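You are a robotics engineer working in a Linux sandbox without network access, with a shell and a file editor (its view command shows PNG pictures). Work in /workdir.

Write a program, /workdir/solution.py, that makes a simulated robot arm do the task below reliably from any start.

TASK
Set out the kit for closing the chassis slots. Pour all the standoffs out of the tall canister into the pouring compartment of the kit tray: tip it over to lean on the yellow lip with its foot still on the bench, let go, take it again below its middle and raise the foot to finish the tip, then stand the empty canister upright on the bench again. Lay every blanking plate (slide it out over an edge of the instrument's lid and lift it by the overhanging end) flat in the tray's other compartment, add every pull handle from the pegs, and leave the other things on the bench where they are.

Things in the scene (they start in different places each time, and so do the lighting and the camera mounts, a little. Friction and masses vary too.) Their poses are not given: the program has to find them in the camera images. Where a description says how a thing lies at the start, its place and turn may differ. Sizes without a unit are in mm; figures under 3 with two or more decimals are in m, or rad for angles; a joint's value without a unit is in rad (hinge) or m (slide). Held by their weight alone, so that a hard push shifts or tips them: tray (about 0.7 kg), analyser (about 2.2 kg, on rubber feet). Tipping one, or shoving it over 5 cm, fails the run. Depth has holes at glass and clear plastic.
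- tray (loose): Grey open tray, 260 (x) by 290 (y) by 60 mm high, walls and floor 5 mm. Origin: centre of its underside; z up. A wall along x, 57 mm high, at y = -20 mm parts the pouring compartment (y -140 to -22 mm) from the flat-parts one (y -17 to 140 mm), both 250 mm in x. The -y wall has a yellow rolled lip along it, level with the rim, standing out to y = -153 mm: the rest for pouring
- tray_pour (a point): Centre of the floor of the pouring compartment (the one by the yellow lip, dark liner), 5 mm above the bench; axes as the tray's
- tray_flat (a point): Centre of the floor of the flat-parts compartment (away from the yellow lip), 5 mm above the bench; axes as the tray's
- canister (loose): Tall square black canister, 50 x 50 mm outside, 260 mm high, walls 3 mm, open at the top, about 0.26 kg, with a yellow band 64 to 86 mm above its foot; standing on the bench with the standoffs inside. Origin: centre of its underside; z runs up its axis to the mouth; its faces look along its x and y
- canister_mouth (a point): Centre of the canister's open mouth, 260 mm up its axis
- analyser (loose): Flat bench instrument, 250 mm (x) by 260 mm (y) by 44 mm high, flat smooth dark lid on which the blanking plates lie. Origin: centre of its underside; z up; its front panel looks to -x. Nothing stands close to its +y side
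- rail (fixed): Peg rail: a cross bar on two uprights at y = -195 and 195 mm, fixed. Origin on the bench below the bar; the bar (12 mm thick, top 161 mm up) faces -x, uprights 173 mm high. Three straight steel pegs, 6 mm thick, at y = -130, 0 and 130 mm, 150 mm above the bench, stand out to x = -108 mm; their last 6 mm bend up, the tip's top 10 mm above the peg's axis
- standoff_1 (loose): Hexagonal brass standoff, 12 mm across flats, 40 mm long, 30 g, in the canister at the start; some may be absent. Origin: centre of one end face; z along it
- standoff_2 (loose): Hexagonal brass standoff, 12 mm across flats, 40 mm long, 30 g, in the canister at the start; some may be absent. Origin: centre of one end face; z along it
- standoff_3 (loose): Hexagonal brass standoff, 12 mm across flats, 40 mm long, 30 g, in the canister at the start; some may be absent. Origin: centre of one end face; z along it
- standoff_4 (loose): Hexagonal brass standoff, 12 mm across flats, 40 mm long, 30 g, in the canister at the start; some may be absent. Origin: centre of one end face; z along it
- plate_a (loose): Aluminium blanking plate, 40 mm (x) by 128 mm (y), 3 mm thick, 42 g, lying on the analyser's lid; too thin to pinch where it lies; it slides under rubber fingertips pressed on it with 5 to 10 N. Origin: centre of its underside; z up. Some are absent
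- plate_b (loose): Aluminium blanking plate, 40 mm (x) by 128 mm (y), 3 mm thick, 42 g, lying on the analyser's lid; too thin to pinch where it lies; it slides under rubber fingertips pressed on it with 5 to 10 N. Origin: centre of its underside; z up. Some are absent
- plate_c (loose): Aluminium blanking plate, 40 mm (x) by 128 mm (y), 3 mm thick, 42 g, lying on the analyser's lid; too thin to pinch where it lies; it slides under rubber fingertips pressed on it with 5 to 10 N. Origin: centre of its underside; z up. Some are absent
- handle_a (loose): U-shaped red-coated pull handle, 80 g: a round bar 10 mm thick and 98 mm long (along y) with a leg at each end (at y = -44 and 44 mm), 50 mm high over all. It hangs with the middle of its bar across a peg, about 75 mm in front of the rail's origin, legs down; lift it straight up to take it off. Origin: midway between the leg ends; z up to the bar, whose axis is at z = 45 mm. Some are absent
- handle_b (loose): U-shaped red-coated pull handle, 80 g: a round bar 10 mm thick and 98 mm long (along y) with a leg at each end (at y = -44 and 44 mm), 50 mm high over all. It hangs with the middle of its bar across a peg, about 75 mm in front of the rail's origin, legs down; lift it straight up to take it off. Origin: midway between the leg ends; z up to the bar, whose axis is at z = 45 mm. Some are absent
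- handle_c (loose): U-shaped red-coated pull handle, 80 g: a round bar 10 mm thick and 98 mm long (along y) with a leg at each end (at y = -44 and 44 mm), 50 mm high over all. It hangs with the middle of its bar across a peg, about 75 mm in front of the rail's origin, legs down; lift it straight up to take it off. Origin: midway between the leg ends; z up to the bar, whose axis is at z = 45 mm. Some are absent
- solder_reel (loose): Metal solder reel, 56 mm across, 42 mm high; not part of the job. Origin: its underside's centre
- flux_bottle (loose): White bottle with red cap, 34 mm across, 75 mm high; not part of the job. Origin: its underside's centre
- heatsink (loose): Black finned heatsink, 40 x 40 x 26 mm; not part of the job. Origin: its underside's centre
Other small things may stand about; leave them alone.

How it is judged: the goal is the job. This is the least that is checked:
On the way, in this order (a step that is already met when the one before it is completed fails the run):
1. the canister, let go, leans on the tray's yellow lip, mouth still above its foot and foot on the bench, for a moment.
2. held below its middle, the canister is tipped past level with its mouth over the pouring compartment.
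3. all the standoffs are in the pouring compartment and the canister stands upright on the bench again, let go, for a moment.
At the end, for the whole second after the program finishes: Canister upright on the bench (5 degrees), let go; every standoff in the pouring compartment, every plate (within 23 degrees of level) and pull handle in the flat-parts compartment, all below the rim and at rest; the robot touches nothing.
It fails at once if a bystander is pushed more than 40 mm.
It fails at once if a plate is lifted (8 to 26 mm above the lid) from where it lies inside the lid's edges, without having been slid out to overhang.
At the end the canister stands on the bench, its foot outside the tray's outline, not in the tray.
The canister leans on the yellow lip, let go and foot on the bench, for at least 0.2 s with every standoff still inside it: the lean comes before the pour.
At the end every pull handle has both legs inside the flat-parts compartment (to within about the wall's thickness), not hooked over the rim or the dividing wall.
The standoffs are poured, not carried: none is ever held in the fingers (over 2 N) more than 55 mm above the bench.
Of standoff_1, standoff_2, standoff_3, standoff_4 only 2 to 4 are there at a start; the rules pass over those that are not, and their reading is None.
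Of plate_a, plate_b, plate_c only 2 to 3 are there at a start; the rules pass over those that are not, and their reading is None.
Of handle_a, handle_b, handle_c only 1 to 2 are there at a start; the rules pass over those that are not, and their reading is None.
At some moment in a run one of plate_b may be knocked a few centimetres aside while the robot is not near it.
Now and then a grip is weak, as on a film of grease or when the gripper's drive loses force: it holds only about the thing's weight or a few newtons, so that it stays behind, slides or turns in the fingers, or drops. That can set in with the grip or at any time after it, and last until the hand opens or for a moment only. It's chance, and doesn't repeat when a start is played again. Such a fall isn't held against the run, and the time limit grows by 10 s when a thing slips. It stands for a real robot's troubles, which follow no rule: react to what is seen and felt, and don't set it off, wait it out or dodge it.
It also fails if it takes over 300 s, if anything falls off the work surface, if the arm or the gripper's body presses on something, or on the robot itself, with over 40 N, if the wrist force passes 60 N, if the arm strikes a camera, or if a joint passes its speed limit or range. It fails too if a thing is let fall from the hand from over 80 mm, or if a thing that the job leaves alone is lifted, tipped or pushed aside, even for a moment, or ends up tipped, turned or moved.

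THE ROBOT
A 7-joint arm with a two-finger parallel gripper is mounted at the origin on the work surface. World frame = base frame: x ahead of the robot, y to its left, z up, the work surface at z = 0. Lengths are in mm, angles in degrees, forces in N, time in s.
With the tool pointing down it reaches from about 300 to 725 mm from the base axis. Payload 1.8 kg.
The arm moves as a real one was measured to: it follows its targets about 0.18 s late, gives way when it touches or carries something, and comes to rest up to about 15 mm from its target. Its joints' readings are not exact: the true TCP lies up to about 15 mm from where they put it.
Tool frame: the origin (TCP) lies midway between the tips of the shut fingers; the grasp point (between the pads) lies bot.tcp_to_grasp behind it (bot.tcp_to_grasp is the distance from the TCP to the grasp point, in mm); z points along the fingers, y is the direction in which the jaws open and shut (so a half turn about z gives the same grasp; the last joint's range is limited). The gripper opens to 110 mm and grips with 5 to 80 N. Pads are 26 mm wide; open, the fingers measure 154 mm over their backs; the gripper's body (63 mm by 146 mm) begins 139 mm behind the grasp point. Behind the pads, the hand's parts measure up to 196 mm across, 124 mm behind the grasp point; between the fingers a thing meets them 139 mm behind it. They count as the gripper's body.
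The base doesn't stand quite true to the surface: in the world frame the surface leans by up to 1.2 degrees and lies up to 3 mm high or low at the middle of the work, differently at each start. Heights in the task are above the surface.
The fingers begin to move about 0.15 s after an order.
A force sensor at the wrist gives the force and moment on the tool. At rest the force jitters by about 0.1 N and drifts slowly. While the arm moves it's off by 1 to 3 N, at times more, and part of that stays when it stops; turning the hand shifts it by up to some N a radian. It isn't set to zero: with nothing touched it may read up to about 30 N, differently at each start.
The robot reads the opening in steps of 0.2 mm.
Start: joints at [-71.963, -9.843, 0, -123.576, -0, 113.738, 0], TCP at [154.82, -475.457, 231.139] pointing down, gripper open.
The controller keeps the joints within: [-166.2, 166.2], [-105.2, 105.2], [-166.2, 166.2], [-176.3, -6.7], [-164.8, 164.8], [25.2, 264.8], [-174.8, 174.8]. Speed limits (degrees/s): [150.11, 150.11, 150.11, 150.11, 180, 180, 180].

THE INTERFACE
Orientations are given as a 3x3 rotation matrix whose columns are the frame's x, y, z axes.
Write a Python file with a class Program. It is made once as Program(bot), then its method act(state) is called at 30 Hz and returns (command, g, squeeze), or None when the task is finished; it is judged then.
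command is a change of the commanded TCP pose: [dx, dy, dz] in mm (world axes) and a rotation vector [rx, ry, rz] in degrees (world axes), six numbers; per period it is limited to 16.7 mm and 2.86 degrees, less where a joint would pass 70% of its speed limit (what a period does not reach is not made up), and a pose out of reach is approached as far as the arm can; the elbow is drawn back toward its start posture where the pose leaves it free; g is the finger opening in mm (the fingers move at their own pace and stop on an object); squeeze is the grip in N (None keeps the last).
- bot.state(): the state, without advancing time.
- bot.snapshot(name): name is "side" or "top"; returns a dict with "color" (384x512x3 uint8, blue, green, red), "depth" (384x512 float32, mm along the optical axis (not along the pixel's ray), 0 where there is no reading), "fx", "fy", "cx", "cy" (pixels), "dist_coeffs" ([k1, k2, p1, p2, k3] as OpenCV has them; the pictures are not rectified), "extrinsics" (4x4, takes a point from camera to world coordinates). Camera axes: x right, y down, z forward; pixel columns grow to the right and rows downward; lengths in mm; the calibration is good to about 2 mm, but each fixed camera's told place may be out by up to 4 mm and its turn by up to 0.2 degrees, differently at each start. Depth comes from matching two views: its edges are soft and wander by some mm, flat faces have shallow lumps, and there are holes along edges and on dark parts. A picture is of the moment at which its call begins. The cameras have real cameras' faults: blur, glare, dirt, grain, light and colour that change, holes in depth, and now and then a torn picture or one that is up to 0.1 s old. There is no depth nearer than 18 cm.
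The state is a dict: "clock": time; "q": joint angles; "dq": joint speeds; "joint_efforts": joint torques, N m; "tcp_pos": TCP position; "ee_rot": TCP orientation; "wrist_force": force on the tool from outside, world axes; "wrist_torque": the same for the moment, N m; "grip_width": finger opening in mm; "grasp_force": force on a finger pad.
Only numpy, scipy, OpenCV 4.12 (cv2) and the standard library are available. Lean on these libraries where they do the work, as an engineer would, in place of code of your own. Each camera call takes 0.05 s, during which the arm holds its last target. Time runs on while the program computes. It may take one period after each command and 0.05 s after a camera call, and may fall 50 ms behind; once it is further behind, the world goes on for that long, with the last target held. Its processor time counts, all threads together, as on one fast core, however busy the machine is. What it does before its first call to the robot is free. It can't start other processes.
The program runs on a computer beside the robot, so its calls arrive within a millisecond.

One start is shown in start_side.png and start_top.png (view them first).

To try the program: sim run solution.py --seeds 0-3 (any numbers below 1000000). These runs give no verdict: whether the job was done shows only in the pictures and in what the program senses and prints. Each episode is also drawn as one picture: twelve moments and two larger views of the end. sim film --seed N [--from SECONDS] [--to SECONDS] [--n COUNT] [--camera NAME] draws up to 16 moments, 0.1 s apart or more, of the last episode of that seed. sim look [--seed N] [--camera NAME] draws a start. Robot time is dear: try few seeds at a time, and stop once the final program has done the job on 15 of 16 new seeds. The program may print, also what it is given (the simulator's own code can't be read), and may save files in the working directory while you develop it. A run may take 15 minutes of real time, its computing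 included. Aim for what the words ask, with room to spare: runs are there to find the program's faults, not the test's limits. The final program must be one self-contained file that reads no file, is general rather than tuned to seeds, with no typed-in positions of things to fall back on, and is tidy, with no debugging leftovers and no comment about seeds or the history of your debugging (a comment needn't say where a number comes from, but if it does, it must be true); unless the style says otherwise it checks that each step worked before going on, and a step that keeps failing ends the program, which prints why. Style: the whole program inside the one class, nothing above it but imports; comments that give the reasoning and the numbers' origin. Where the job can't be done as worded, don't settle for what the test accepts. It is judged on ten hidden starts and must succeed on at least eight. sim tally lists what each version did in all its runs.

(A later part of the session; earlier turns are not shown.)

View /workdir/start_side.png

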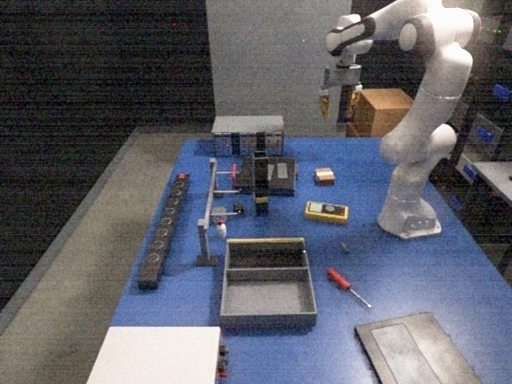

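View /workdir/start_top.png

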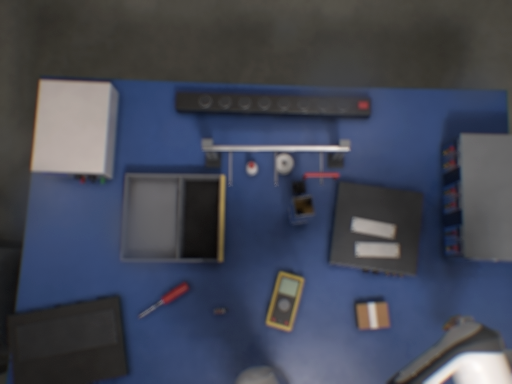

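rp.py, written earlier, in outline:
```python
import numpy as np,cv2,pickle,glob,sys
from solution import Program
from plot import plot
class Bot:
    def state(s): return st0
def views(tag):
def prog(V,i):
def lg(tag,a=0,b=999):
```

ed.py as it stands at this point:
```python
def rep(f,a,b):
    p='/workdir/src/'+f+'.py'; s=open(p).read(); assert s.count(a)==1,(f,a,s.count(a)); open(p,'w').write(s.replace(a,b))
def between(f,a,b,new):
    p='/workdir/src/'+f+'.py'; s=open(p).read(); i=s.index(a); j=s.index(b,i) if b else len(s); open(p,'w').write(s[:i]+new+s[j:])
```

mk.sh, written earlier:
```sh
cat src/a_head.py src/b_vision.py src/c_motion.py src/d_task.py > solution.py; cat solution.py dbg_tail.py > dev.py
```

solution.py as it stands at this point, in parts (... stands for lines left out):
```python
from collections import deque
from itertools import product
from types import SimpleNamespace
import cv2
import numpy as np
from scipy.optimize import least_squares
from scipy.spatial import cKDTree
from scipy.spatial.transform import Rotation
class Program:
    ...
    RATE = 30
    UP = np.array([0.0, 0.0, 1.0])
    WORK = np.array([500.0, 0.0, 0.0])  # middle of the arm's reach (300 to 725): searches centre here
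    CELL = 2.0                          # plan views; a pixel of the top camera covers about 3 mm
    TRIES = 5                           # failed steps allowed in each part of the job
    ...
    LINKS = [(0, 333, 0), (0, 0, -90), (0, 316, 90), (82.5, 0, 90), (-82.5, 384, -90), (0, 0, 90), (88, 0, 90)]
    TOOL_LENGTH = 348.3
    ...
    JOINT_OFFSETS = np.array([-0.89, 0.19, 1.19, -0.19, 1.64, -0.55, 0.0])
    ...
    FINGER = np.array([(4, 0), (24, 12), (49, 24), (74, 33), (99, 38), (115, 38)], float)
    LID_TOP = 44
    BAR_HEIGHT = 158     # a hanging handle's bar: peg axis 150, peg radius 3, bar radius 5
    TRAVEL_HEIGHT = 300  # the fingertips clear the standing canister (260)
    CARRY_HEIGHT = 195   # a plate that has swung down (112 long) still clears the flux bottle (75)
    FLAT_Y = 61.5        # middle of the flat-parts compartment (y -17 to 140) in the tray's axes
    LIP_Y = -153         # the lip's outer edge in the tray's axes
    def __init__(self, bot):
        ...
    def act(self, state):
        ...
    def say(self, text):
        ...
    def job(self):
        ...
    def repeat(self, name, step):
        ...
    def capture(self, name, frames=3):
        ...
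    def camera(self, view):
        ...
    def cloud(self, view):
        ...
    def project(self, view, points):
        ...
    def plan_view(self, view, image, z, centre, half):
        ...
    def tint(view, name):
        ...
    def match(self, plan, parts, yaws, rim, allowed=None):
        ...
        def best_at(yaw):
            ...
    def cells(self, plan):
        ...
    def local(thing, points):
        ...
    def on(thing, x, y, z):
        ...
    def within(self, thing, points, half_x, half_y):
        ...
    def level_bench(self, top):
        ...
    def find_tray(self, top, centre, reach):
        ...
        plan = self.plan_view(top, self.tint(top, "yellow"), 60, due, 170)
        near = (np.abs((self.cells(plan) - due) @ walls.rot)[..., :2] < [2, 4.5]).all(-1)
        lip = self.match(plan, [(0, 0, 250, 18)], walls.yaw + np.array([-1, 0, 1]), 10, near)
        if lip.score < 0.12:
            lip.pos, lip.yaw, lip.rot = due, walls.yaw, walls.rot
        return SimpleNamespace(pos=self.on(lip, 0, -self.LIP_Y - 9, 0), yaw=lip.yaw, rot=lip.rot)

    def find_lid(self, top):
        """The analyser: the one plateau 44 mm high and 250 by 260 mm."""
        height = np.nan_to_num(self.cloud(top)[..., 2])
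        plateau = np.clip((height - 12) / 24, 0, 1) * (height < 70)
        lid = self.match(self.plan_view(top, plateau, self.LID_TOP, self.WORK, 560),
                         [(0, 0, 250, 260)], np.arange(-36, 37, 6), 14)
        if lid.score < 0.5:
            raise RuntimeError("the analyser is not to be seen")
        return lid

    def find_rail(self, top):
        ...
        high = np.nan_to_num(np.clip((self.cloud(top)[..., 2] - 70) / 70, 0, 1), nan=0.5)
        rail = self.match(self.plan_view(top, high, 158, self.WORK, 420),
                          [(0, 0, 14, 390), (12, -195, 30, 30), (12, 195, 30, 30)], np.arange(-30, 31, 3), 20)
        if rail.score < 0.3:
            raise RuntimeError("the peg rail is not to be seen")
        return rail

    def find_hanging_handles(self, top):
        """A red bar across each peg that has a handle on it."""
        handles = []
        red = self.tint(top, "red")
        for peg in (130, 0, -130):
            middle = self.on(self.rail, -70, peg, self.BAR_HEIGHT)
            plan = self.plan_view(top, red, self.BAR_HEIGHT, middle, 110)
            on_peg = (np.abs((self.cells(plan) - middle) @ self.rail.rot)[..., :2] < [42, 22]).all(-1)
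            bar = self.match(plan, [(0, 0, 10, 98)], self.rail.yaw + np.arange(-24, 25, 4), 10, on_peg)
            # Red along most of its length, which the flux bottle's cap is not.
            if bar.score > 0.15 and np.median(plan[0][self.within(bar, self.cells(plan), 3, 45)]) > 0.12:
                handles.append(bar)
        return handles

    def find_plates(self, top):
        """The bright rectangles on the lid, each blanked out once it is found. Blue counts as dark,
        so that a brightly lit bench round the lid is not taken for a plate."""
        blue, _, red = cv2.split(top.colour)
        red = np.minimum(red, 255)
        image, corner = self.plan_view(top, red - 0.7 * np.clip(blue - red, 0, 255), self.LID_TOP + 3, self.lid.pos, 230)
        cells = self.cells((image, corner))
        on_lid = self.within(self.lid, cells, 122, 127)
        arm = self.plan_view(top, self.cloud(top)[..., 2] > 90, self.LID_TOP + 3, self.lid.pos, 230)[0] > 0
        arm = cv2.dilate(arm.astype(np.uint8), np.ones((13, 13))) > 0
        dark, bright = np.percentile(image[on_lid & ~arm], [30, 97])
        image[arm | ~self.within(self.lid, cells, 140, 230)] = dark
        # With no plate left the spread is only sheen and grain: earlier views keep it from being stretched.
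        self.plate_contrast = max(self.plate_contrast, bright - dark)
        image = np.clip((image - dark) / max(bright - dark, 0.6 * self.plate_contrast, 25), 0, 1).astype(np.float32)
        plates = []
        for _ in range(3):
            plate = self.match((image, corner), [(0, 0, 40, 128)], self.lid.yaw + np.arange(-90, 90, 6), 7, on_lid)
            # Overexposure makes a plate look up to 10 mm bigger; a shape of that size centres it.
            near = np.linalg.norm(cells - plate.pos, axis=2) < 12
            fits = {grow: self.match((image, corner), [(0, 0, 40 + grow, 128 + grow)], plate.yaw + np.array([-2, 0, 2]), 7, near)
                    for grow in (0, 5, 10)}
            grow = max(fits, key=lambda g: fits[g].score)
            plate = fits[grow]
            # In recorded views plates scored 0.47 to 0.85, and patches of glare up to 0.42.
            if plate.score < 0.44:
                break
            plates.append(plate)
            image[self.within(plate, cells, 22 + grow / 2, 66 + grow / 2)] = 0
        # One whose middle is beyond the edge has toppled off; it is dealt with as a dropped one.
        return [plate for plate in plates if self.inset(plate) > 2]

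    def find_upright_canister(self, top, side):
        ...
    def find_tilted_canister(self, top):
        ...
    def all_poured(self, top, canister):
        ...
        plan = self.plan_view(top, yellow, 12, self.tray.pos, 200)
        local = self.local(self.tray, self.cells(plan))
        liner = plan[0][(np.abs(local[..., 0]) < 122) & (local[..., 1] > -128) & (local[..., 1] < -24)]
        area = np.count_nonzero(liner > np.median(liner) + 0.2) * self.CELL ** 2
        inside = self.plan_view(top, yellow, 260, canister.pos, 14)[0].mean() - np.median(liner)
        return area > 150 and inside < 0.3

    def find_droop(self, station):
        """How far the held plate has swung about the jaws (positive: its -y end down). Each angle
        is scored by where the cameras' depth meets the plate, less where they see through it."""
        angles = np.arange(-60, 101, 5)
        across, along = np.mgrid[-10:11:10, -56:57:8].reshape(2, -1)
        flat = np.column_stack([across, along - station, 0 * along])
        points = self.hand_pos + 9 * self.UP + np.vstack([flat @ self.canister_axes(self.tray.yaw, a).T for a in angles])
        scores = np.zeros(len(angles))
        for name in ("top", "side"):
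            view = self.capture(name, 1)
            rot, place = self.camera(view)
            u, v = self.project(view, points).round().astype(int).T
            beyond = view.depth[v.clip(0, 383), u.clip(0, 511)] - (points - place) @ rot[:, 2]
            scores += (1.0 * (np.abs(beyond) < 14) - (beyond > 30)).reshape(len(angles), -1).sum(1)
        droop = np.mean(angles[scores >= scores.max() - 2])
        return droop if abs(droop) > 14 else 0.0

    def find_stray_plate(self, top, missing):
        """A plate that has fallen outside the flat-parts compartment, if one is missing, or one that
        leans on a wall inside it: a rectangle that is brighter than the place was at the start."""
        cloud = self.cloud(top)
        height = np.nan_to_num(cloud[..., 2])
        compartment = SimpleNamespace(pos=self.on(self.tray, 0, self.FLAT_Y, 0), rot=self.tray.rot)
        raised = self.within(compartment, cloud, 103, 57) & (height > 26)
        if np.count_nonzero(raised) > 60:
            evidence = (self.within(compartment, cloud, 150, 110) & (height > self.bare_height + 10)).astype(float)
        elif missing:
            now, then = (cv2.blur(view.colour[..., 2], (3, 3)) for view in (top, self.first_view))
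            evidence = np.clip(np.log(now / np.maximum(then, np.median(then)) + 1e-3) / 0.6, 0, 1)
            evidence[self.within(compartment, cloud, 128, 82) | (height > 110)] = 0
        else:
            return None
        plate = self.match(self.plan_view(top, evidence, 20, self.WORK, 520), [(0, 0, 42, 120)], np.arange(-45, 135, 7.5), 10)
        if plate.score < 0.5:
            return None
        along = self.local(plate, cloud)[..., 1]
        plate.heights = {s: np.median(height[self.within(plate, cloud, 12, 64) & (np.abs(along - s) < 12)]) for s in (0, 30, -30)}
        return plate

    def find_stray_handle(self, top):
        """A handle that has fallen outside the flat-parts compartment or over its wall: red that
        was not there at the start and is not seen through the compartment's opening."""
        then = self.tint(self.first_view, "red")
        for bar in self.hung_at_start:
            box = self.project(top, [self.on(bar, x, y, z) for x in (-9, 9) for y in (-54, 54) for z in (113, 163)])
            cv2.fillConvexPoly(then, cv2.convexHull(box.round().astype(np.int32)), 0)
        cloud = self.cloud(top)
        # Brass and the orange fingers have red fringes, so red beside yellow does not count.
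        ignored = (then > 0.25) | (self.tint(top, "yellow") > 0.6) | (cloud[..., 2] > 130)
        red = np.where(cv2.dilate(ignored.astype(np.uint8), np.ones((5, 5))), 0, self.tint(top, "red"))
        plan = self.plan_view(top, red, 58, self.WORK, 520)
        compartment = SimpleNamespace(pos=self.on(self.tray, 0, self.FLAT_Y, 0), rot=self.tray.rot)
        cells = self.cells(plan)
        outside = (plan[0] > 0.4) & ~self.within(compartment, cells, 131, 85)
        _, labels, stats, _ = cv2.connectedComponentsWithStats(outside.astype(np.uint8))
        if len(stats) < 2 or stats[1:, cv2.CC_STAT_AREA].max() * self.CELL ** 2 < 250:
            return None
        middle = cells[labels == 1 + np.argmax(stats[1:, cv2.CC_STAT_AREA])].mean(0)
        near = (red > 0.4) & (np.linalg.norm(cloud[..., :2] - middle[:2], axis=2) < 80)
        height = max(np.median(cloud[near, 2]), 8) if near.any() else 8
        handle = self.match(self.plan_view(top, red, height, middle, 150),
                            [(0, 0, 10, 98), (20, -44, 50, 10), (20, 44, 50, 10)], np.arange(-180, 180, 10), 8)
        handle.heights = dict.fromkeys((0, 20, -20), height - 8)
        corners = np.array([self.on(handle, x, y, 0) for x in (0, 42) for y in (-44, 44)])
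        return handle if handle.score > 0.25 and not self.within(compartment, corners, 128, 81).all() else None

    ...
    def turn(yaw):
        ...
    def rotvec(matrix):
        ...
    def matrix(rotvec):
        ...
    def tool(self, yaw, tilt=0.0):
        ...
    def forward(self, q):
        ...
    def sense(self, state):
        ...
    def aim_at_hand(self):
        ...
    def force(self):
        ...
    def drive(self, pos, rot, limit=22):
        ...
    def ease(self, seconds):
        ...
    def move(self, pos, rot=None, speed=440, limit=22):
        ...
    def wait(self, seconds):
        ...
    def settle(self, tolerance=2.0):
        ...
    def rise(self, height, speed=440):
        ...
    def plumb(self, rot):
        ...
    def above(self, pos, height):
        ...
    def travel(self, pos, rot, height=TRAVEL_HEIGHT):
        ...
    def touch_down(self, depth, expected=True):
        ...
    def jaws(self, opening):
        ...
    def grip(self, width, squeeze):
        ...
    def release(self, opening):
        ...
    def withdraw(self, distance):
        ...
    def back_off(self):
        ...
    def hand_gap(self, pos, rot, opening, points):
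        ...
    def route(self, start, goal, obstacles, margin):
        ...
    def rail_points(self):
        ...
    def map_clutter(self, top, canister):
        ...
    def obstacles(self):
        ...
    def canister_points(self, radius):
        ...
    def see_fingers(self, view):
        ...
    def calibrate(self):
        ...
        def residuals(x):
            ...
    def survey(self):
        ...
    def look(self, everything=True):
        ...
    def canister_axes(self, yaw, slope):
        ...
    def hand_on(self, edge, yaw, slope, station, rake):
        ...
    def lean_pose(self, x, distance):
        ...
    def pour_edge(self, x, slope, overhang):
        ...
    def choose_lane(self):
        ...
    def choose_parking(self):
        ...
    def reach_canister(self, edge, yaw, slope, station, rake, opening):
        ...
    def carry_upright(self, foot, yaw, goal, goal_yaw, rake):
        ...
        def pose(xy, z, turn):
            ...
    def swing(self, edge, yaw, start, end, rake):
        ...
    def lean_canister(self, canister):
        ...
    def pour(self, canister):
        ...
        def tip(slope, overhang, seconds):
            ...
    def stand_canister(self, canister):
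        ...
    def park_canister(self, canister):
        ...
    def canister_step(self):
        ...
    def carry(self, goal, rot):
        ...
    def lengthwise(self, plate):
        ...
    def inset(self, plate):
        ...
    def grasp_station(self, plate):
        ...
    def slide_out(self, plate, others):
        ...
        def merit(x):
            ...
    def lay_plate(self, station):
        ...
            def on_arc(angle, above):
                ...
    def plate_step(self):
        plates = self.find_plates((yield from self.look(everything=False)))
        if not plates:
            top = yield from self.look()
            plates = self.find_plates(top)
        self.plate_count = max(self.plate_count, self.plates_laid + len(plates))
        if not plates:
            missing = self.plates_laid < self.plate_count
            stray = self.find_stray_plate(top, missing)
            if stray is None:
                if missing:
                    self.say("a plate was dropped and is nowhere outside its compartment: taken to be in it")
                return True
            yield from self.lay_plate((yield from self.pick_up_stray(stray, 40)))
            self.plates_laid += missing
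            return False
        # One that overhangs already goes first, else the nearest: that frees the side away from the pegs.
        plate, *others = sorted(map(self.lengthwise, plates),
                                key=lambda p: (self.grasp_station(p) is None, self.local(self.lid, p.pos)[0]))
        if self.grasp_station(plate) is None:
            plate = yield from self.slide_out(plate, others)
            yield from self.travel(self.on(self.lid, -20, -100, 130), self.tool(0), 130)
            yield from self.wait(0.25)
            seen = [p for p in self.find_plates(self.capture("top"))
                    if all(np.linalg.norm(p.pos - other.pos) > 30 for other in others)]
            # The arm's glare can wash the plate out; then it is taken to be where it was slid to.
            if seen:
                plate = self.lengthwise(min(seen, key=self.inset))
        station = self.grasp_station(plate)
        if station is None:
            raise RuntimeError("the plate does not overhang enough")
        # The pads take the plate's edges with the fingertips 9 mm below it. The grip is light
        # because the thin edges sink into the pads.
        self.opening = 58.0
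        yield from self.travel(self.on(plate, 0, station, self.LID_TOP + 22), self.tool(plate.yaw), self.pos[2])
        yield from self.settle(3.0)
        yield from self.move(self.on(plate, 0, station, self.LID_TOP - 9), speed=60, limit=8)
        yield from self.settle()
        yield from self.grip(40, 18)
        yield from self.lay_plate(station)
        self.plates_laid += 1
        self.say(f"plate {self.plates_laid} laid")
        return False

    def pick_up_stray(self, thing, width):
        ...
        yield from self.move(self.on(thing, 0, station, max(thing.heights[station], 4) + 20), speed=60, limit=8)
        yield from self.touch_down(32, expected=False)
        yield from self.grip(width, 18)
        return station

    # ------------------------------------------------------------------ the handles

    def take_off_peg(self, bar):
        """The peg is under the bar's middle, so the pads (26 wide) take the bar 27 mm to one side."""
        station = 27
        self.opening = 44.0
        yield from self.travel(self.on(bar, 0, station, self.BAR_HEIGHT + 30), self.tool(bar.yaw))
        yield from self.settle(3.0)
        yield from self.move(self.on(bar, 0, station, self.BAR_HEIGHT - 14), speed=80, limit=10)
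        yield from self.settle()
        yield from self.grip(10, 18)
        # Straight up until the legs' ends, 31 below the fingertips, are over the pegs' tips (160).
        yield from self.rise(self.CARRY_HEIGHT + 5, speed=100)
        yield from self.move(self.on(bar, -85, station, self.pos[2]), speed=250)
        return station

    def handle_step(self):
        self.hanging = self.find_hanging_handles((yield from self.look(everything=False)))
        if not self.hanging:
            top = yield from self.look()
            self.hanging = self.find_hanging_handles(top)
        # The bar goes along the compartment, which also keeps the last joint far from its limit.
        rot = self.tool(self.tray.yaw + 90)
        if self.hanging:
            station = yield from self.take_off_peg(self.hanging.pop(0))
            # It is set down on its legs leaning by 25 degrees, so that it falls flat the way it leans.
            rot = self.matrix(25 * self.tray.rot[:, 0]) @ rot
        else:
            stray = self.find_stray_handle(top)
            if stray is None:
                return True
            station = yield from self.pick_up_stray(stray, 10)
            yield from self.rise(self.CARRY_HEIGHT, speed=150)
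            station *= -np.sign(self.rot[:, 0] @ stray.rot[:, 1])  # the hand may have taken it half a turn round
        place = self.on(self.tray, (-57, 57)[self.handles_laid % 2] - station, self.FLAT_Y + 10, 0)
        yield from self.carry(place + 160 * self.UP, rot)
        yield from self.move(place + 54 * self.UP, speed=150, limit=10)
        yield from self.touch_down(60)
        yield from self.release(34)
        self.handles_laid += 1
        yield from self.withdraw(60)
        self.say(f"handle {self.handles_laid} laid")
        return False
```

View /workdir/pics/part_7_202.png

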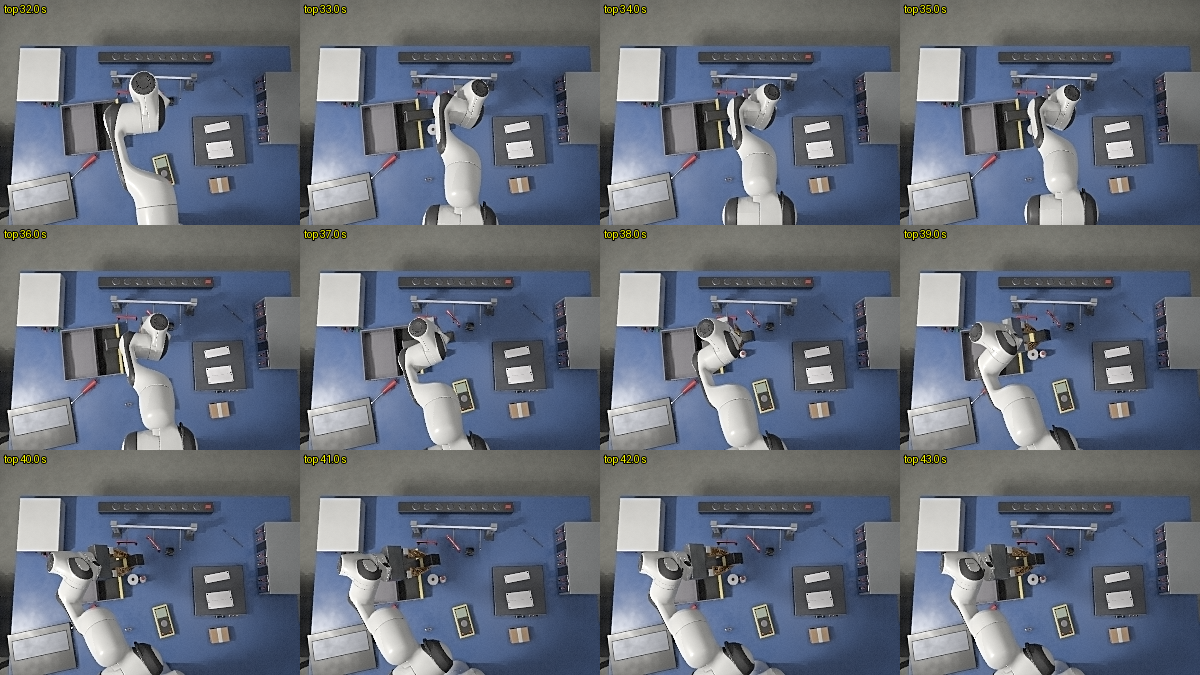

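```bash
cd /workdir; cat > th.py <<'E'
from rp import *
import os
for tag in sorted(os.listdir('runs')):
    try:
        V=views(tag); i=len(V)-1
        while V[i][1].name!='top': i-=1
        p=prog(V,i)
    except Exception as e: print(tag,'x',e); continue
    top=V[0][1]; out=[]
    for b in p.find_hanging_handles(top):
        h=p.cloud(top)[...,2]
        pts=np.array([p.on(b,0,y,158) for y in list(range(-45,-12,3))+list(range(15,46,3))]); u,v=p.project(top,pts).round().astype(int).T
        out.append((round(b.yaw-p.rail.yaw),round(b.score,2),round(np.isnan(h[v,u]).mean(),2),np.nanpercentile(h[v,u],[10,50,90]).round().tolist() if not np.isnan(h[v,u]).all() else None))
    last=V[i][1]; plan=p.plan_view(last,p.tint(last,'red'),20,p.tray.pos,200)
    from types import SimpleNamespace as S
    c=S(pos=p.on(p.tray,0,61.5,0),rot=p.tray.rot); m=p.within(c,p.cells(plan),125,79)
    print(tag,round(V[i][0]),out,[(plan[0][m]>t).sum()*4 for t in(.15,.25,.4)])
E
python3 th.py 2>&1 | grep -v Warn
```

```text
r14198 186 [(-1, 0.68, np.float64(0.73), [105.0, 112.0, 123.0]), (0, 0.74, np.float64(0.73), [113.0, 126.0, 133.0])] [np.int64(7128), np.int64(6296), np.int64(5308)]
r41192 222 [(-2, 0.67, np.float64(0.95), [108.0, 108.0, 108.0]), (0, 0.75, np.float64(0.55), [111.0, 116.0, 120.0])] [np.int64(12632), np.int64(9796), np.int64(7236)]
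r41424 180 [(0, 0.75, np.float64(0.95), [120.0, 120.0, 120.0]), (-2, 0.72, np.float64(0.91), [115.0, 116.0, 117.0])] [np.int64(9512), np.int64(7740), np.int64(6764)]
r41672 169 [(2, 0.69, np.float64(0.59), [110.0, 117.0, 123.0]), (0, 0.68, np.float64(0.86), [113.0, 116.0, 123.0])] [np.int64(7280), np.int64(6044), np.int64(4848)]
r44984 122 [(1, 0.32, np.float64(0.82), [48.0, 106.0, 110.0])] [np.int64(148), np.int64(28), np.int64(0)]
r46324 178 [(0, 0.29, np.float64(0.68), [107.0, 111.0, 116.0])] [np.int64(0), np.int64(0), np.int64(0)]
r61021 84 [(-1, 0.73, np.float64(1.0), None), (1, 0.75, np.float64(0.82), [116.0, 122.0, 124.0])] [np.int64(1020), np.int64(224), np.int64(16)]
r69620 188 [(-1, 0.71, np.float64(0.64), [98.0, 113.0, 118.0]), (0, 0.73, np.float64(0.64), [100.0, 105.0, 117.0])] [np.int64(8376), np.int64(6200), np.int64(4660)]
r71338 185 [(1, 0.54, np.float64(0.91), [106.0, 112.0, 118.0]), (-2, 0.55, np.float64(0.82), [118.0, 126.0, 132.0])] [np.int64(6328), np.int64(5588), np.int64(4800)]
r71732 177 [(0, 0.64, np.float64(0.95), [132.0, 132.0, 132.0])] [np.int64(0), np.int64(0), np.int64(0)]
r76157 188 [(-1, 0.66, np.float64(0.91), [104.0, 109.0, 115.0]), (0, 0.77, np.float64(1.0), None)] [np.int64(11952), np.int64(9024), np.int64(6708)]
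r76675 140 [(1, 0.45, np.float64(0.91), [107.0, 114.0, 121.0])] [np.int64(2688), np.int64(2380), np.int64(2032)]
r77343 182 [(2, 0.64, np.float64(0.55), [118.0, 124.0, 128.0]), (2, 0.73, np.float64(0.91), [113.0, 115.0, 117.0])] [np.int64(8096), np.int64(6292), np.int64(4572)]
r77722 103 [(-1, 0.71, np.float64(0.95), [119.0, 119.0, 119.0])] [np.int64(200), np.int64(4), np.int64(0)]
```

```bash
cd /workdir; cat > e1.py <<'E'
from ed import *
between('b_vision','    def find_hanging_handles','    def find_plates','''    def find_hanging_handles(self, top):
        """A red bar across each peg that has a handle on it, at any turn: a brush swings it round."""
        handles = []
        red, low = self.tint(top, "red"), self.cloud(top)[..., 2] < 60
        for peg in (130, 0, -130):
            middle = self.on(self.rail, -70, peg, self.BAR_HEIGHT)
            plan, low_plan = (self.plan_view(top, image, self.BAR_HEIGHT, middle, 110) for image in (red, low))
            on_peg = (np.abs((self.cells(plan) - middle) @ self.rail.rot)[..., :2] < [42, 22]).all(-1)
            bar = self.match(plan, [(0, 0, 10, 98)], self.rail.yaw + np.arange(-84, 85, 6), 10, on_peg)
            # Red along most of its length, which the flux bottle's cap is not, and not down on the bench.
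            line = self.within(bar, self.cells(plan), 3, 45)
            if bar.score > 0.15 and np.median(plan[0][line]) > 0.12 and low_plan[0][line].mean() < 0.6:
                handles.append(bar)
        return handles

''')
rep('b_vision','''    def find_droop(''','''    def all_handles_in(self, top):
        """Whether the flat-parts compartment shows red enough; one handle covers 1780 mm^2."""
        plan = self.plan_view(top, self.tint(top, "red"), 20, self.tray.pos, 200)
        inside = self.within(self.flat_compartment(), self.cells(plan), 125, 79)
        return np.count_nonzero(plan[0][inside] > 0.4) * self.CELL ** 2 > 1780 * len(self.hung_at_start)

    def find_droop(''')
s=open('src/b_vision.py').read()
s=s.replace('compartment = SimpleNamespace(pos=self.on(self.tray, 0, self.FLAT_Y, 0), rot=self.tray.rot)','compartment = self.flat_compartment()')
s=s.replace('''    def find_lid(''','''    def flat_compartment(self):
        return SimpleNamespace(pos=self.on(self.tray, 0, self.FLAT_Y, 0), rot=self.tray.rot)

    def find_lid(''')
open('src/b_vision.py','w').write(s)
between('d_task','    def take_off_peg','        # Straight up until','''    def take_off_peg(self, bar):
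        """The peg is under the bar's middle, so the pads (26 wide) take the bar 27 mm to one side.
        The jaws keep in line with the peg. A handle that has swung round on it is taken by the end
        that points away from the rail, and the outer finger sweeps it straight first."""
        skew = bar.yaw - self.rail.yaw
        side = -1 if skew < -8 else 1
        station, sweep = 27 * side, max(45 * side * np.sin(np.radians(skew)), 0)
        bar, rot = SimpleNamespace(pos=bar.pos, rot=self.rail.rot), self.tool(self.rail.yaw)
        self.opening = 44 + sweep
        yield from self.travel(self.on(bar, -sweep / 2, station, self.BAR_HEIGHT + 30), rot)
        yield from self.settle(3.0)
        yield from self.move(self.on(bar, -sweep / 2, station, self.BAR_HEIGHT - 14), speed=80, limit=10)
        for left in sweep * (1 - self.ease(sweep / 30)):
            self.opening = 44 + left
            yield self.drive(self.on(bar, -left / 2, station, self.pos[2]), rot, 10)
        yield from self.settle()
        yield from self.grip(10, 18)
''')
rep('d_task','''            if stray is None:
                return True
            station =''','''            if stray is None:
                if self.handles_laid < len(self.hung_at_start) and not self.all_handles_in(top):
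                    raise RuntimeError("one is neither on a peg, nor on the bench, nor in its compartment")
                return True
            station =''')
E
python3 e1.py && sh mk.sh && python3 th.py 2>&1 | grep -v Warn | cut -c1-150; grep -n "def find_hanging_handles\|def find_plates\|def take_off_peg\|Straight up" solution.py; python3 tv.py | cut -c1-220
```

```text
r14198 186 [(-1, 0.68, np.float64(0.77), [105.0, 111.0, 123.0]), (0, 0.74, np.float64(0.73), [113.0, 126.0, 133.0])] [np.int64(7128), np.int64(6296), 
r41192 222 [(-2, 0.67, np.float64(0.95), [108.0, 108.0, 108.0]), (0, 0.75, np.float64(0.55), [111.0, 116.0, 120.0])] [np.int64(12632), np.int64(9796),
r41424 180 [(0, 0.75, np.float64(0.95), [120.0, 120.0, 120.0]), (-1, 0.72, np.float64(0.91), [115.0, 116.0, 117.0])] [np.int64(9512), np.int64(7740), 
r41672 169 [(2, 0.69, np.float64(0.59), [110.0, 117.0, 123.0]), (0, 0.68, np.float64(0.86), [113.0, 116.0, 123.0])] [np.int64(7280), np.int64(6044), n
r44984 122 [(0, 0.32, np.float64(0.82), [60.0, 106.0, 110.0])] [np.int64(148), np.int64(28), np.int64(0)]
r46324 178 [(0, 0.29, np.float64(0.68), [107.0, 111.0, 116.0])] [np.int64(0), np.int64(0), np.int64(0)]
r61021 84 [(-1, 0.73, np.float64(1.0), None), (1, 0.74, np.float64(0.82), [116.0, 122.0, 127.0])] [np.int64(1020), np.int64(224), np.int64(16)]
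r69620 188 [(0, 0.71, np.float64(0.68), [97.0, 112.0, 118.0]), (0, 0.73, np.float64(0.64), [100.0, 105.0, 117.0])] [np.int64(8376), np.int64(6200), np
r71338 185 [(0, 0.54, np.float64(0.95), [105.0, 105.0, 105.0]), (-1, 0.55, np.float64(0.82), [118.0, 126.0, 132.0])] [np.int64(6328), np.int64(5588), 
r71732 177 [(0, 0.64, np.float64(0.95), [132.0, 132.0, 132.0])] [np.int64(0), np.int64(0), np.int64(0)]
r76157 188 [(0, 0.66, np.float64(0.91), [104.0, 109.0, 115.0]), (0, 0.77, np.float64(1.0), None)] [np.int64(11952), np.int64(9024), np.int64(6708)]
r76675 140 [(1, 0.45, np.float64(0.91), [107.0, 114.0, 121.0])] [np.int64(2688), np.int64(2380), np.int64(2032)]
r77343 182 [(1, 0.64, np.float64(0.55), [118.0, 124.0, 128.0]), (1, 0.73, np.float64(0.91), [113.0, 115.0, 117.0])] [np.int64(8096), np.int64(6292), n
r77722 103 [(-1, 0.71, np.float64(0.95), [119.0, 119.0, 119.0])] [np.int64(200), np.int64(4), np.int64(0)]
257:    def find_hanging_handles(self, top):
272:    def find_plates(self, top):
1168:    def take_off_peg(self, bar):
1185:        # Straight up until the legs' ends, 31 below the fingertips, are over the pegs' tips (160).
0 4.9s pouring at 0 mm along the lip with 65 mm of room; found 2 plates and 1 handles;  (165, 75) C [498. -66.   0.] 15 clr 75 70 H [0.64] P [0.73, 0.6]
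1 3.9s pouring at 0 mm along the lip with 39 mm of room; found 2 plates and 2 handles;  (165, 75) C [490. -24.   0.] -9 clr 97 72 H [0.7, 0.69] P [0.76, 0.75]
2 3.9s pouring at -30 mm along the lip with 34 mm of room; found 2 plates and 1 handles;  (165, 75) C [496. -34.   0.] -15 clr 71 62 H [0.69] P [0.7, 0.67]
3 4.5s pouring at 0 mm along the lip with 50 mm of room; found 2 plates and 2 handles;  (165, 75) C [503.  26.   0.] 13 clr 74 81 H [0.63, 0.57] P [0.73, 0.72]
4 4.9s pouring at 50 mm along the lip with 6 mm of room; found 2 plates and 1 handles;  (150, 75) C [515. -67.   0.] -21 clr 70 45 H [0.7] P [0.8, 0.81]
5 6.7s pouring at 0 mm along the lip with 31 mm of room; found 3 plates and 1 handles;  (165, 75) C [489.  12.   0.] -12 clr 85 61 H [0.32] P [0.76, 0.68, 0.78]
6 4.9s pouring at 0 mm along the lip with 31 mm of room; found 3 plates and 2 handles;  (165, 75) C [509.  69.   0.] 11 clr 101 61 H [0.73, 0.74] P [0.78, 0.75, 0.77]
7 4.3s pouring at 0 mm along the lip with 46 mm of room; found 3 plates and 2 handles;  (165, 75) C [527. -18.   0.] 24 clr 60 93 H [0.68, 0.75] P [0.76, 0.75, 0.72]
8 4.2s pouring at -40 mm along the lip with 38 mm of room; found 3 plates and 2 handles;  (165, 75) C [558.  62.   0.] 21 clr 58 61 H [0.66, 0.76] P [0.81, 0.83, 0.8]
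9 5.8s pouring at -20 mm along the lip with 33 mm of room; found 2 plates and 2 handles;  (165, 75) C [529.  -1.   0.] 1 clr 68 63 H [0.75, 0.72] P [0.7, 0.7]
10 5.2s pouring at 0 mm along the lip with 73 mm of room; found 3 plates and 2 handles;  (165, 75) C [493. -76.   0.] -34 clr 82 83 H [0.75, 0.7] P [0.75, 0.73, 0.77]
11 5.3s pouring at 0 mm along the lip with 44 mm of room; found 3 plates and 1 handles;  (165, 75) C [491.  14.   0.] -25 clr 115 65 H [0.71] P [0.74, 0.69, 0.69]
12 5.4s pouring at 0 mm along the lip with 54 mm of room; found 2 plates and 2 handles;  (165, 75) C [476. -42.   0.] 22 clr 102 64 H [0.7, 0.61] P [0.82, 0.83]
13 4.5s pouring at -10 mm along the lip with 36 mm of room; found 0 plates and 1 handles;  (165, 75) C [525. -36.   0.] -5 clr 84 68 H [0.44] P []
```

```bash
cd /workdir; cat > ts.py <<'E'
exec(open('tv.py').read().split('ims=[]')[0])
ims=[]
for i,sc in enumerate(pickle.load(open('scenes.pk','rb'))):
    p=P(Bot(sc)); list(p.survey()); A=p.find_plates(p.first_view); p.plate_contrast=0; side=p.capture('side')
    try: B=p.find_plates(side)
    except Exception as e: print(i,e); continue
    out=[]
    for b in B:
        if A:
            a=min(A,key=lambda a:np.linalg.norm(a.pos-b.pos)); out.append(((b.pos-a.pos)[:2].round().tolist(),round(b.yaw-a.yaw),round(b.score,2)))
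        else: out.append((b.pos.round().tolist(),round(b.yaw),round(b.score,2)))
    print(i,len(A),out)
    if i in(13,12,5):
        ims.append(np.vstack([cv2.resize(p.plan_view(v,v.colour,47,p.lid.pos,200)[0].clip(0,255).astype(np.uint8),None,fx=2,fy=2) for v in(p.first_view,side)]))
cv2.imwrite('v/f.png',np.hstack(ims))
E
python3 ts.py
```

View /workdir/v/f.png

```text
0 2 [([2.0, -12.0], 0, 0.65), ([2.0, -10.0], 0, 0.64)]
1 2 [([2.0, 16.0], 0, 0.67)]
2 2 [([2.0, 14.0], 0, 0.7)]
3 2 [([-10.0, -4.0], 14, 0.48)]
4 2 [([2.0, -4.0], 0, 0.68)]
5 3 [([6.0, 6.0], 1, 0.68)]
6 3 [([-2.0, -12.0], 0, 0.68), ([-4.0, -10.0], 0, 0.72)]
7 3 [([4.0, 4.0], 0, 0.68), ([4.0, 6.0], 0, 0.65), ([-12.0, 14.0], -12, 0.53)]
8 3 [([0.0, 12.0], 0, 0.69), ([0.0, 14.0], 2, 0.68), ([0.0, 18.0], 1, 0.66)]
9 2 [([0.0, -2.0], 1, 0.71)]
10 3 [([4.0, -6.0], -3, 0.63), ([4.0, -6.0], -2, 0.67)]
11 3 [([-4.0, 10.0], 0, 0.61)]
12 2 [([-4.0, 10.0], -2, 0.51)]
13 0 [([332.0, -290.0, 47.0], -9, 0.69), ([400.0, -294.0, 47.0], -2, 0.61), ([456.0, -336.0, 47.0], -14, 0.54)]
```

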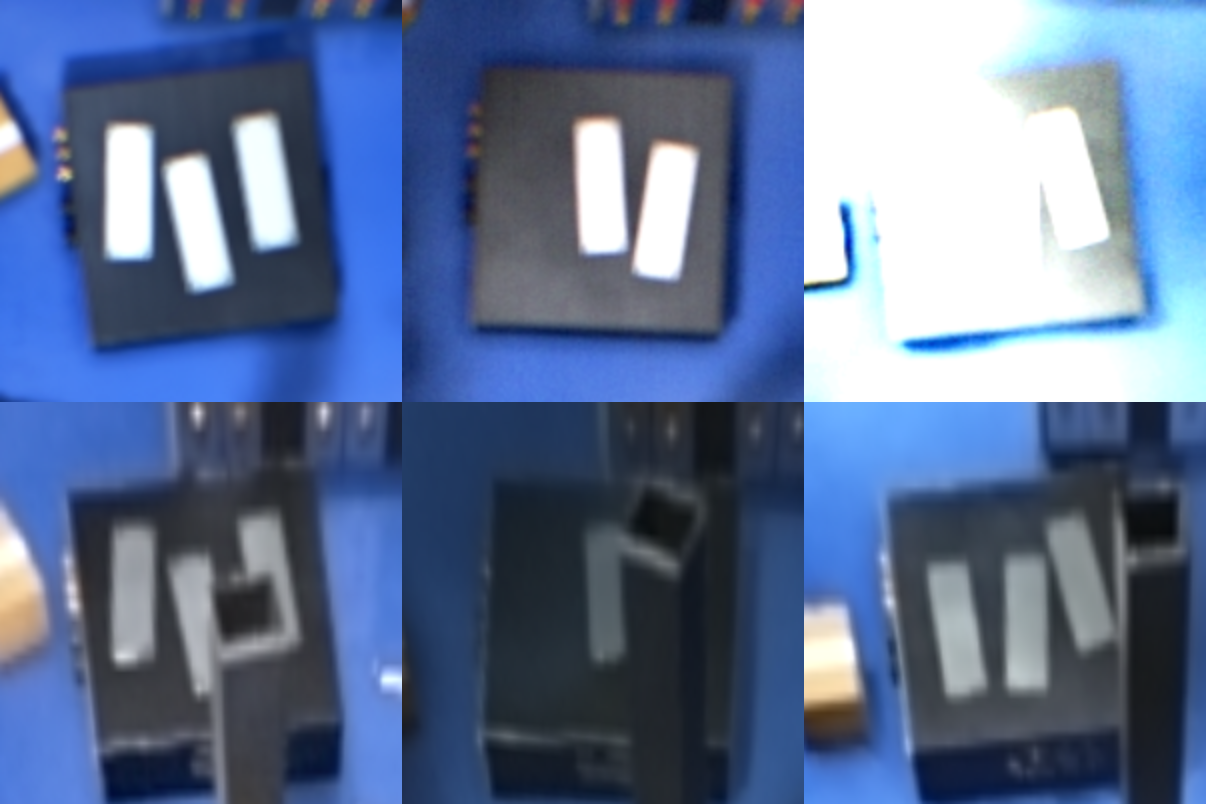

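```bash
cd /workdir; cat > e1.py <<'E'
from ed import *
rep('d_task','''            if stray is None:
                if missing:''','''            if stray is None:
                if self.plate_count < 2:
                    raise RuntimeError("a kit has at least two and fewer are to be seen; is there glare on the lid?")
                if missing:''')
E
python3 e1.py && sh mk.sh && time sim run solution.py --seeds 202-205
```

```text
seed 202: ran (213.47 s, 4.18 s of it while the program computed)
  peaks (forces smoothed over 0.04 s; joint_speed as a share of its limit): {'wrist_N': 20.52, 'joint_speed': 0.62}
  printed:
       7.4 s  hand-eye fit from 4 views; top camera moved [-3.2 -1.9  0.9]
       7.4 s  pouring at 30 mm along the lip with 2 mm of room
       7.4 s  found 3 plates and 2 handles
      12.5 s  canister at 90 degrees, not poured
      29.1 s  canister at 19 degrees, not poured
      50.3 s  canister at 19 degrees, poured
      73.4 s  canister at 90 degrees, poured
      98.8 s  plate 1 laid
     124.4 s  plate 2 laid
     140.4 s  the grip feels weak (1 of 18 N); taking it again
     150.8 s  plate 3 laid
     167.5 s  handle 1 laid
     170.5 s  picking up what was dropped
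     174.8 s  handles: the hand met something; trying again
     179.3 s  picking up what was dropped
     184.4 s  handles: the hand met something; trying again
     189.0 s  picking up what was dropped
     193.6 s  handles: the hand met something; trying again
     198.0 s  picking up what was dropped
     203.0 s  handles: the hand met something; trying again
     207.6 s  picking up what was dropped
     212.2 s  giving up: handles: the hand met something
seed 203: ran (182.52 s, 3.92 s of it while the program computed)
  peaks (forces smoothed over 0.04 s; joint_speed as a share of its limit): {'wrist_N': 15.78, 'joint_speed': 0.52}
  printed:
       7.4 s  hand-eye fit from 4 views; top camera moved [-1.3 -5.7  2.6]
       7.4 s  pouring at 0 mm along the lip with 52 mm of room
       7.4 s  found 3 plates and 2 handles
      12.5 s  canister at 90 degrees, not poured
      29.3 s  canister at 21 degrees, not poured
      50.8 s  canister at 19 degrees, poured
      55.9 s  the grip feels weak (9 of 20 N); taking it again
      72.0 s  canister at 90 degrees, poured
      97.1 s  plate 1 laid
     112.7 s  the grip feels weak (1 of 18 N); taking it again
     122.3 s  plate 2 laid
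     147.6 s  plate 3 laid
     163.4 s  handle 1 laid
     178.2 s  handle 2 laid
     181.0 s  finished
seed 204: ran (169.95 s, 3.73 s of it while the program computed)
  peaks (forces smoothed over 0.04 s; joint_speed as a share of its limit): {'wrist_N': 14.47, 'joint_speed': 0.49}
  printed:
       7.4 s  hand-eye fit from 4 views; top camera moved [-4.6 -1.2  1.2]
       7.4 s  pouring at 0 mm along the lip with 79 mm of room
       7.4 s  found 3 plates and 1 handles
      12.4 s  canister at 90 degrees, not poured
      30.5 s  canister at 20 degrees, not poured
      51.9 s  canister at 19 degrees, poured
      71.9 s  canister at 90 degrees, poured
      98.0 s  plate 1 laid
     122.7 s  plate 2 laid
     148.2 s  plate 3 laid
     165.7 s  handle 1 laid
     168.4 s  finished
seed 205: ran (168.1 s, 3.78 s of it while the program computed)
  peaks (forces smoothed over 0.04 s; joint_speed as a share of its limit): {'wrist_N': 13.9, 'joint_speed': 0.5}
  printed:
       7.4 s  hand-eye fit from 4 views; top camera moved [-2.8 -2.   2.1]
       7.4 s  pouring at 0 mm along the lip with 30 mm of room
       7.4 s  found 3 plates and 1 handles
      12.4 s  canister at 90 degrees, not poured
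      29.2 s  canister at 20 degrees, not poured
      50.1 s  canister at 19 degrees, poured
      71.2 s  canister at 90 degrees, poured
      96.8 s  plate 1 laid
     121.4 s  plate 2 laid
     146.5 s  plate 3 laid
     163.8 s  handle 1 laid
     166.6 s  finished
seed 202 drawn, picture: /workdir/pics/film_49_202.png
seed 203 drawn, picture: /workdir/pics/film_49_203.png
seed 204 drawn, picture: /workdir/pics/film_49_204.png
seed 205 drawn, picture: /workdir/pics/film_49_205.png
4 run

real	13m42.013s
user	0m0.065s
sys	0m0.016s
```

View /workdir/pics/film_49_202.png

```bash
cd /workdir; cat > ends.py <<'E'
import sys,cv2,numpy as np
ims=[]
for f in sys.argv[1:]:
    im=cv2.imread(f'pics/film_{f}.png')[675+60:1125-20]; cv2.putText(im,f,(5,20),0,.7,(0,255,255),2); ims.append(im)
cv2.imwrite('v/e.png',np.vstack(ims))
E
python3 ends.py 49_203 49_204 49_205; sim tally | tail -2; sim film --seed 202 --from 30 --to 175 --n 16 --camera top
```

View /workdir/v/e.png

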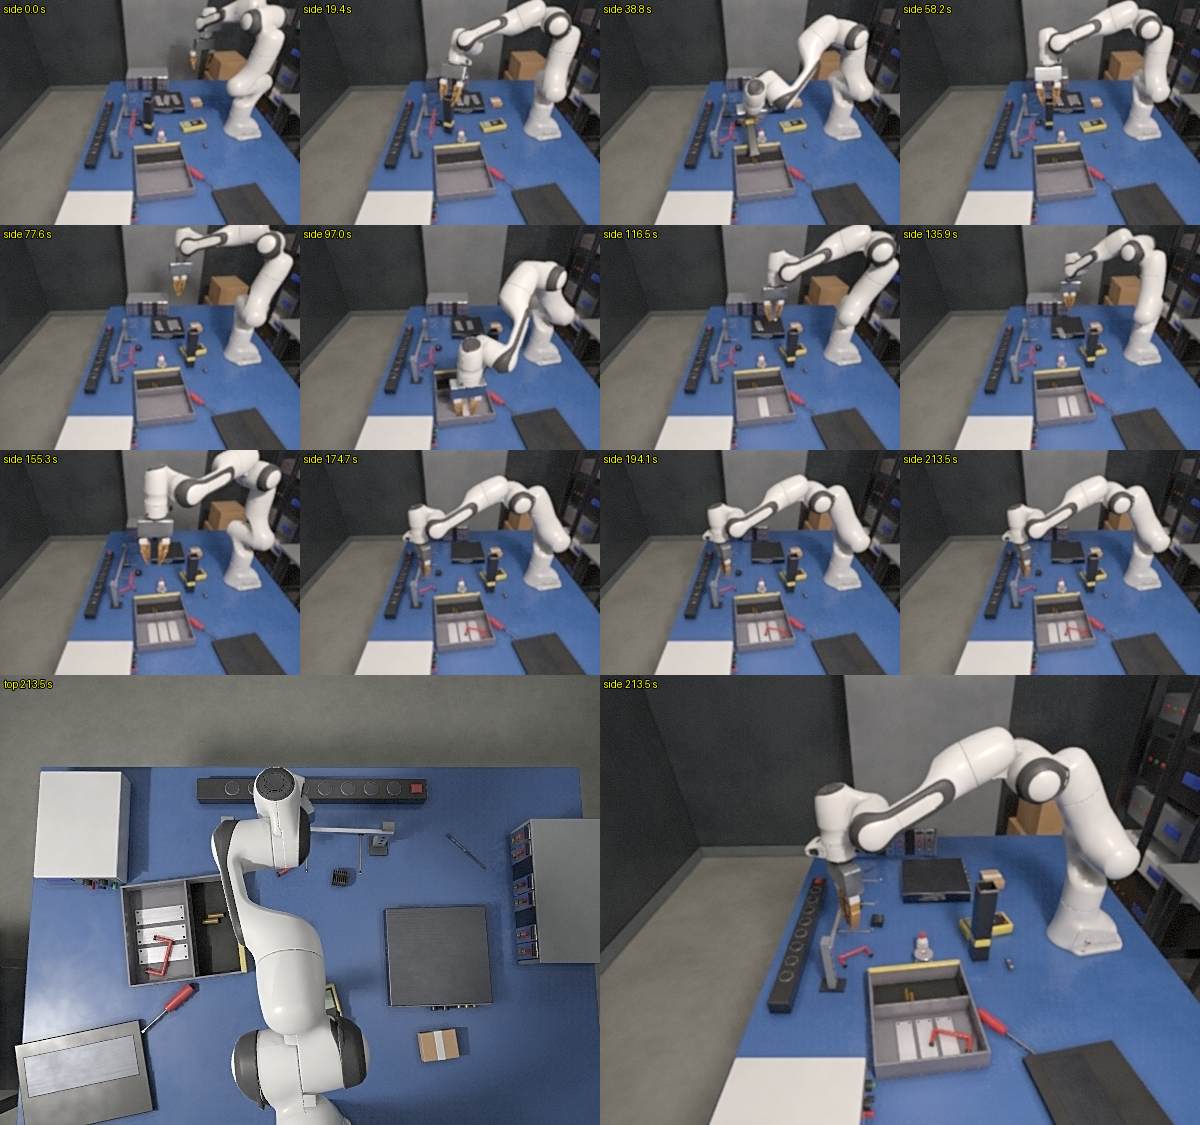

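```text
version 16, solution.py: 3 runs, on seeds 200-202; peak wrist force 14 N, highest fall 37 mm, largest shift of a thing to be left alone 0 mm
version 17, solution.py as it stands: 4 runs, on seeds 202-205; peak wrist force 20 N, highest fall 47 mm, largest shift of a thing to be left alone 0 mm
picture: /workdir/pics/part_8_202.png
```

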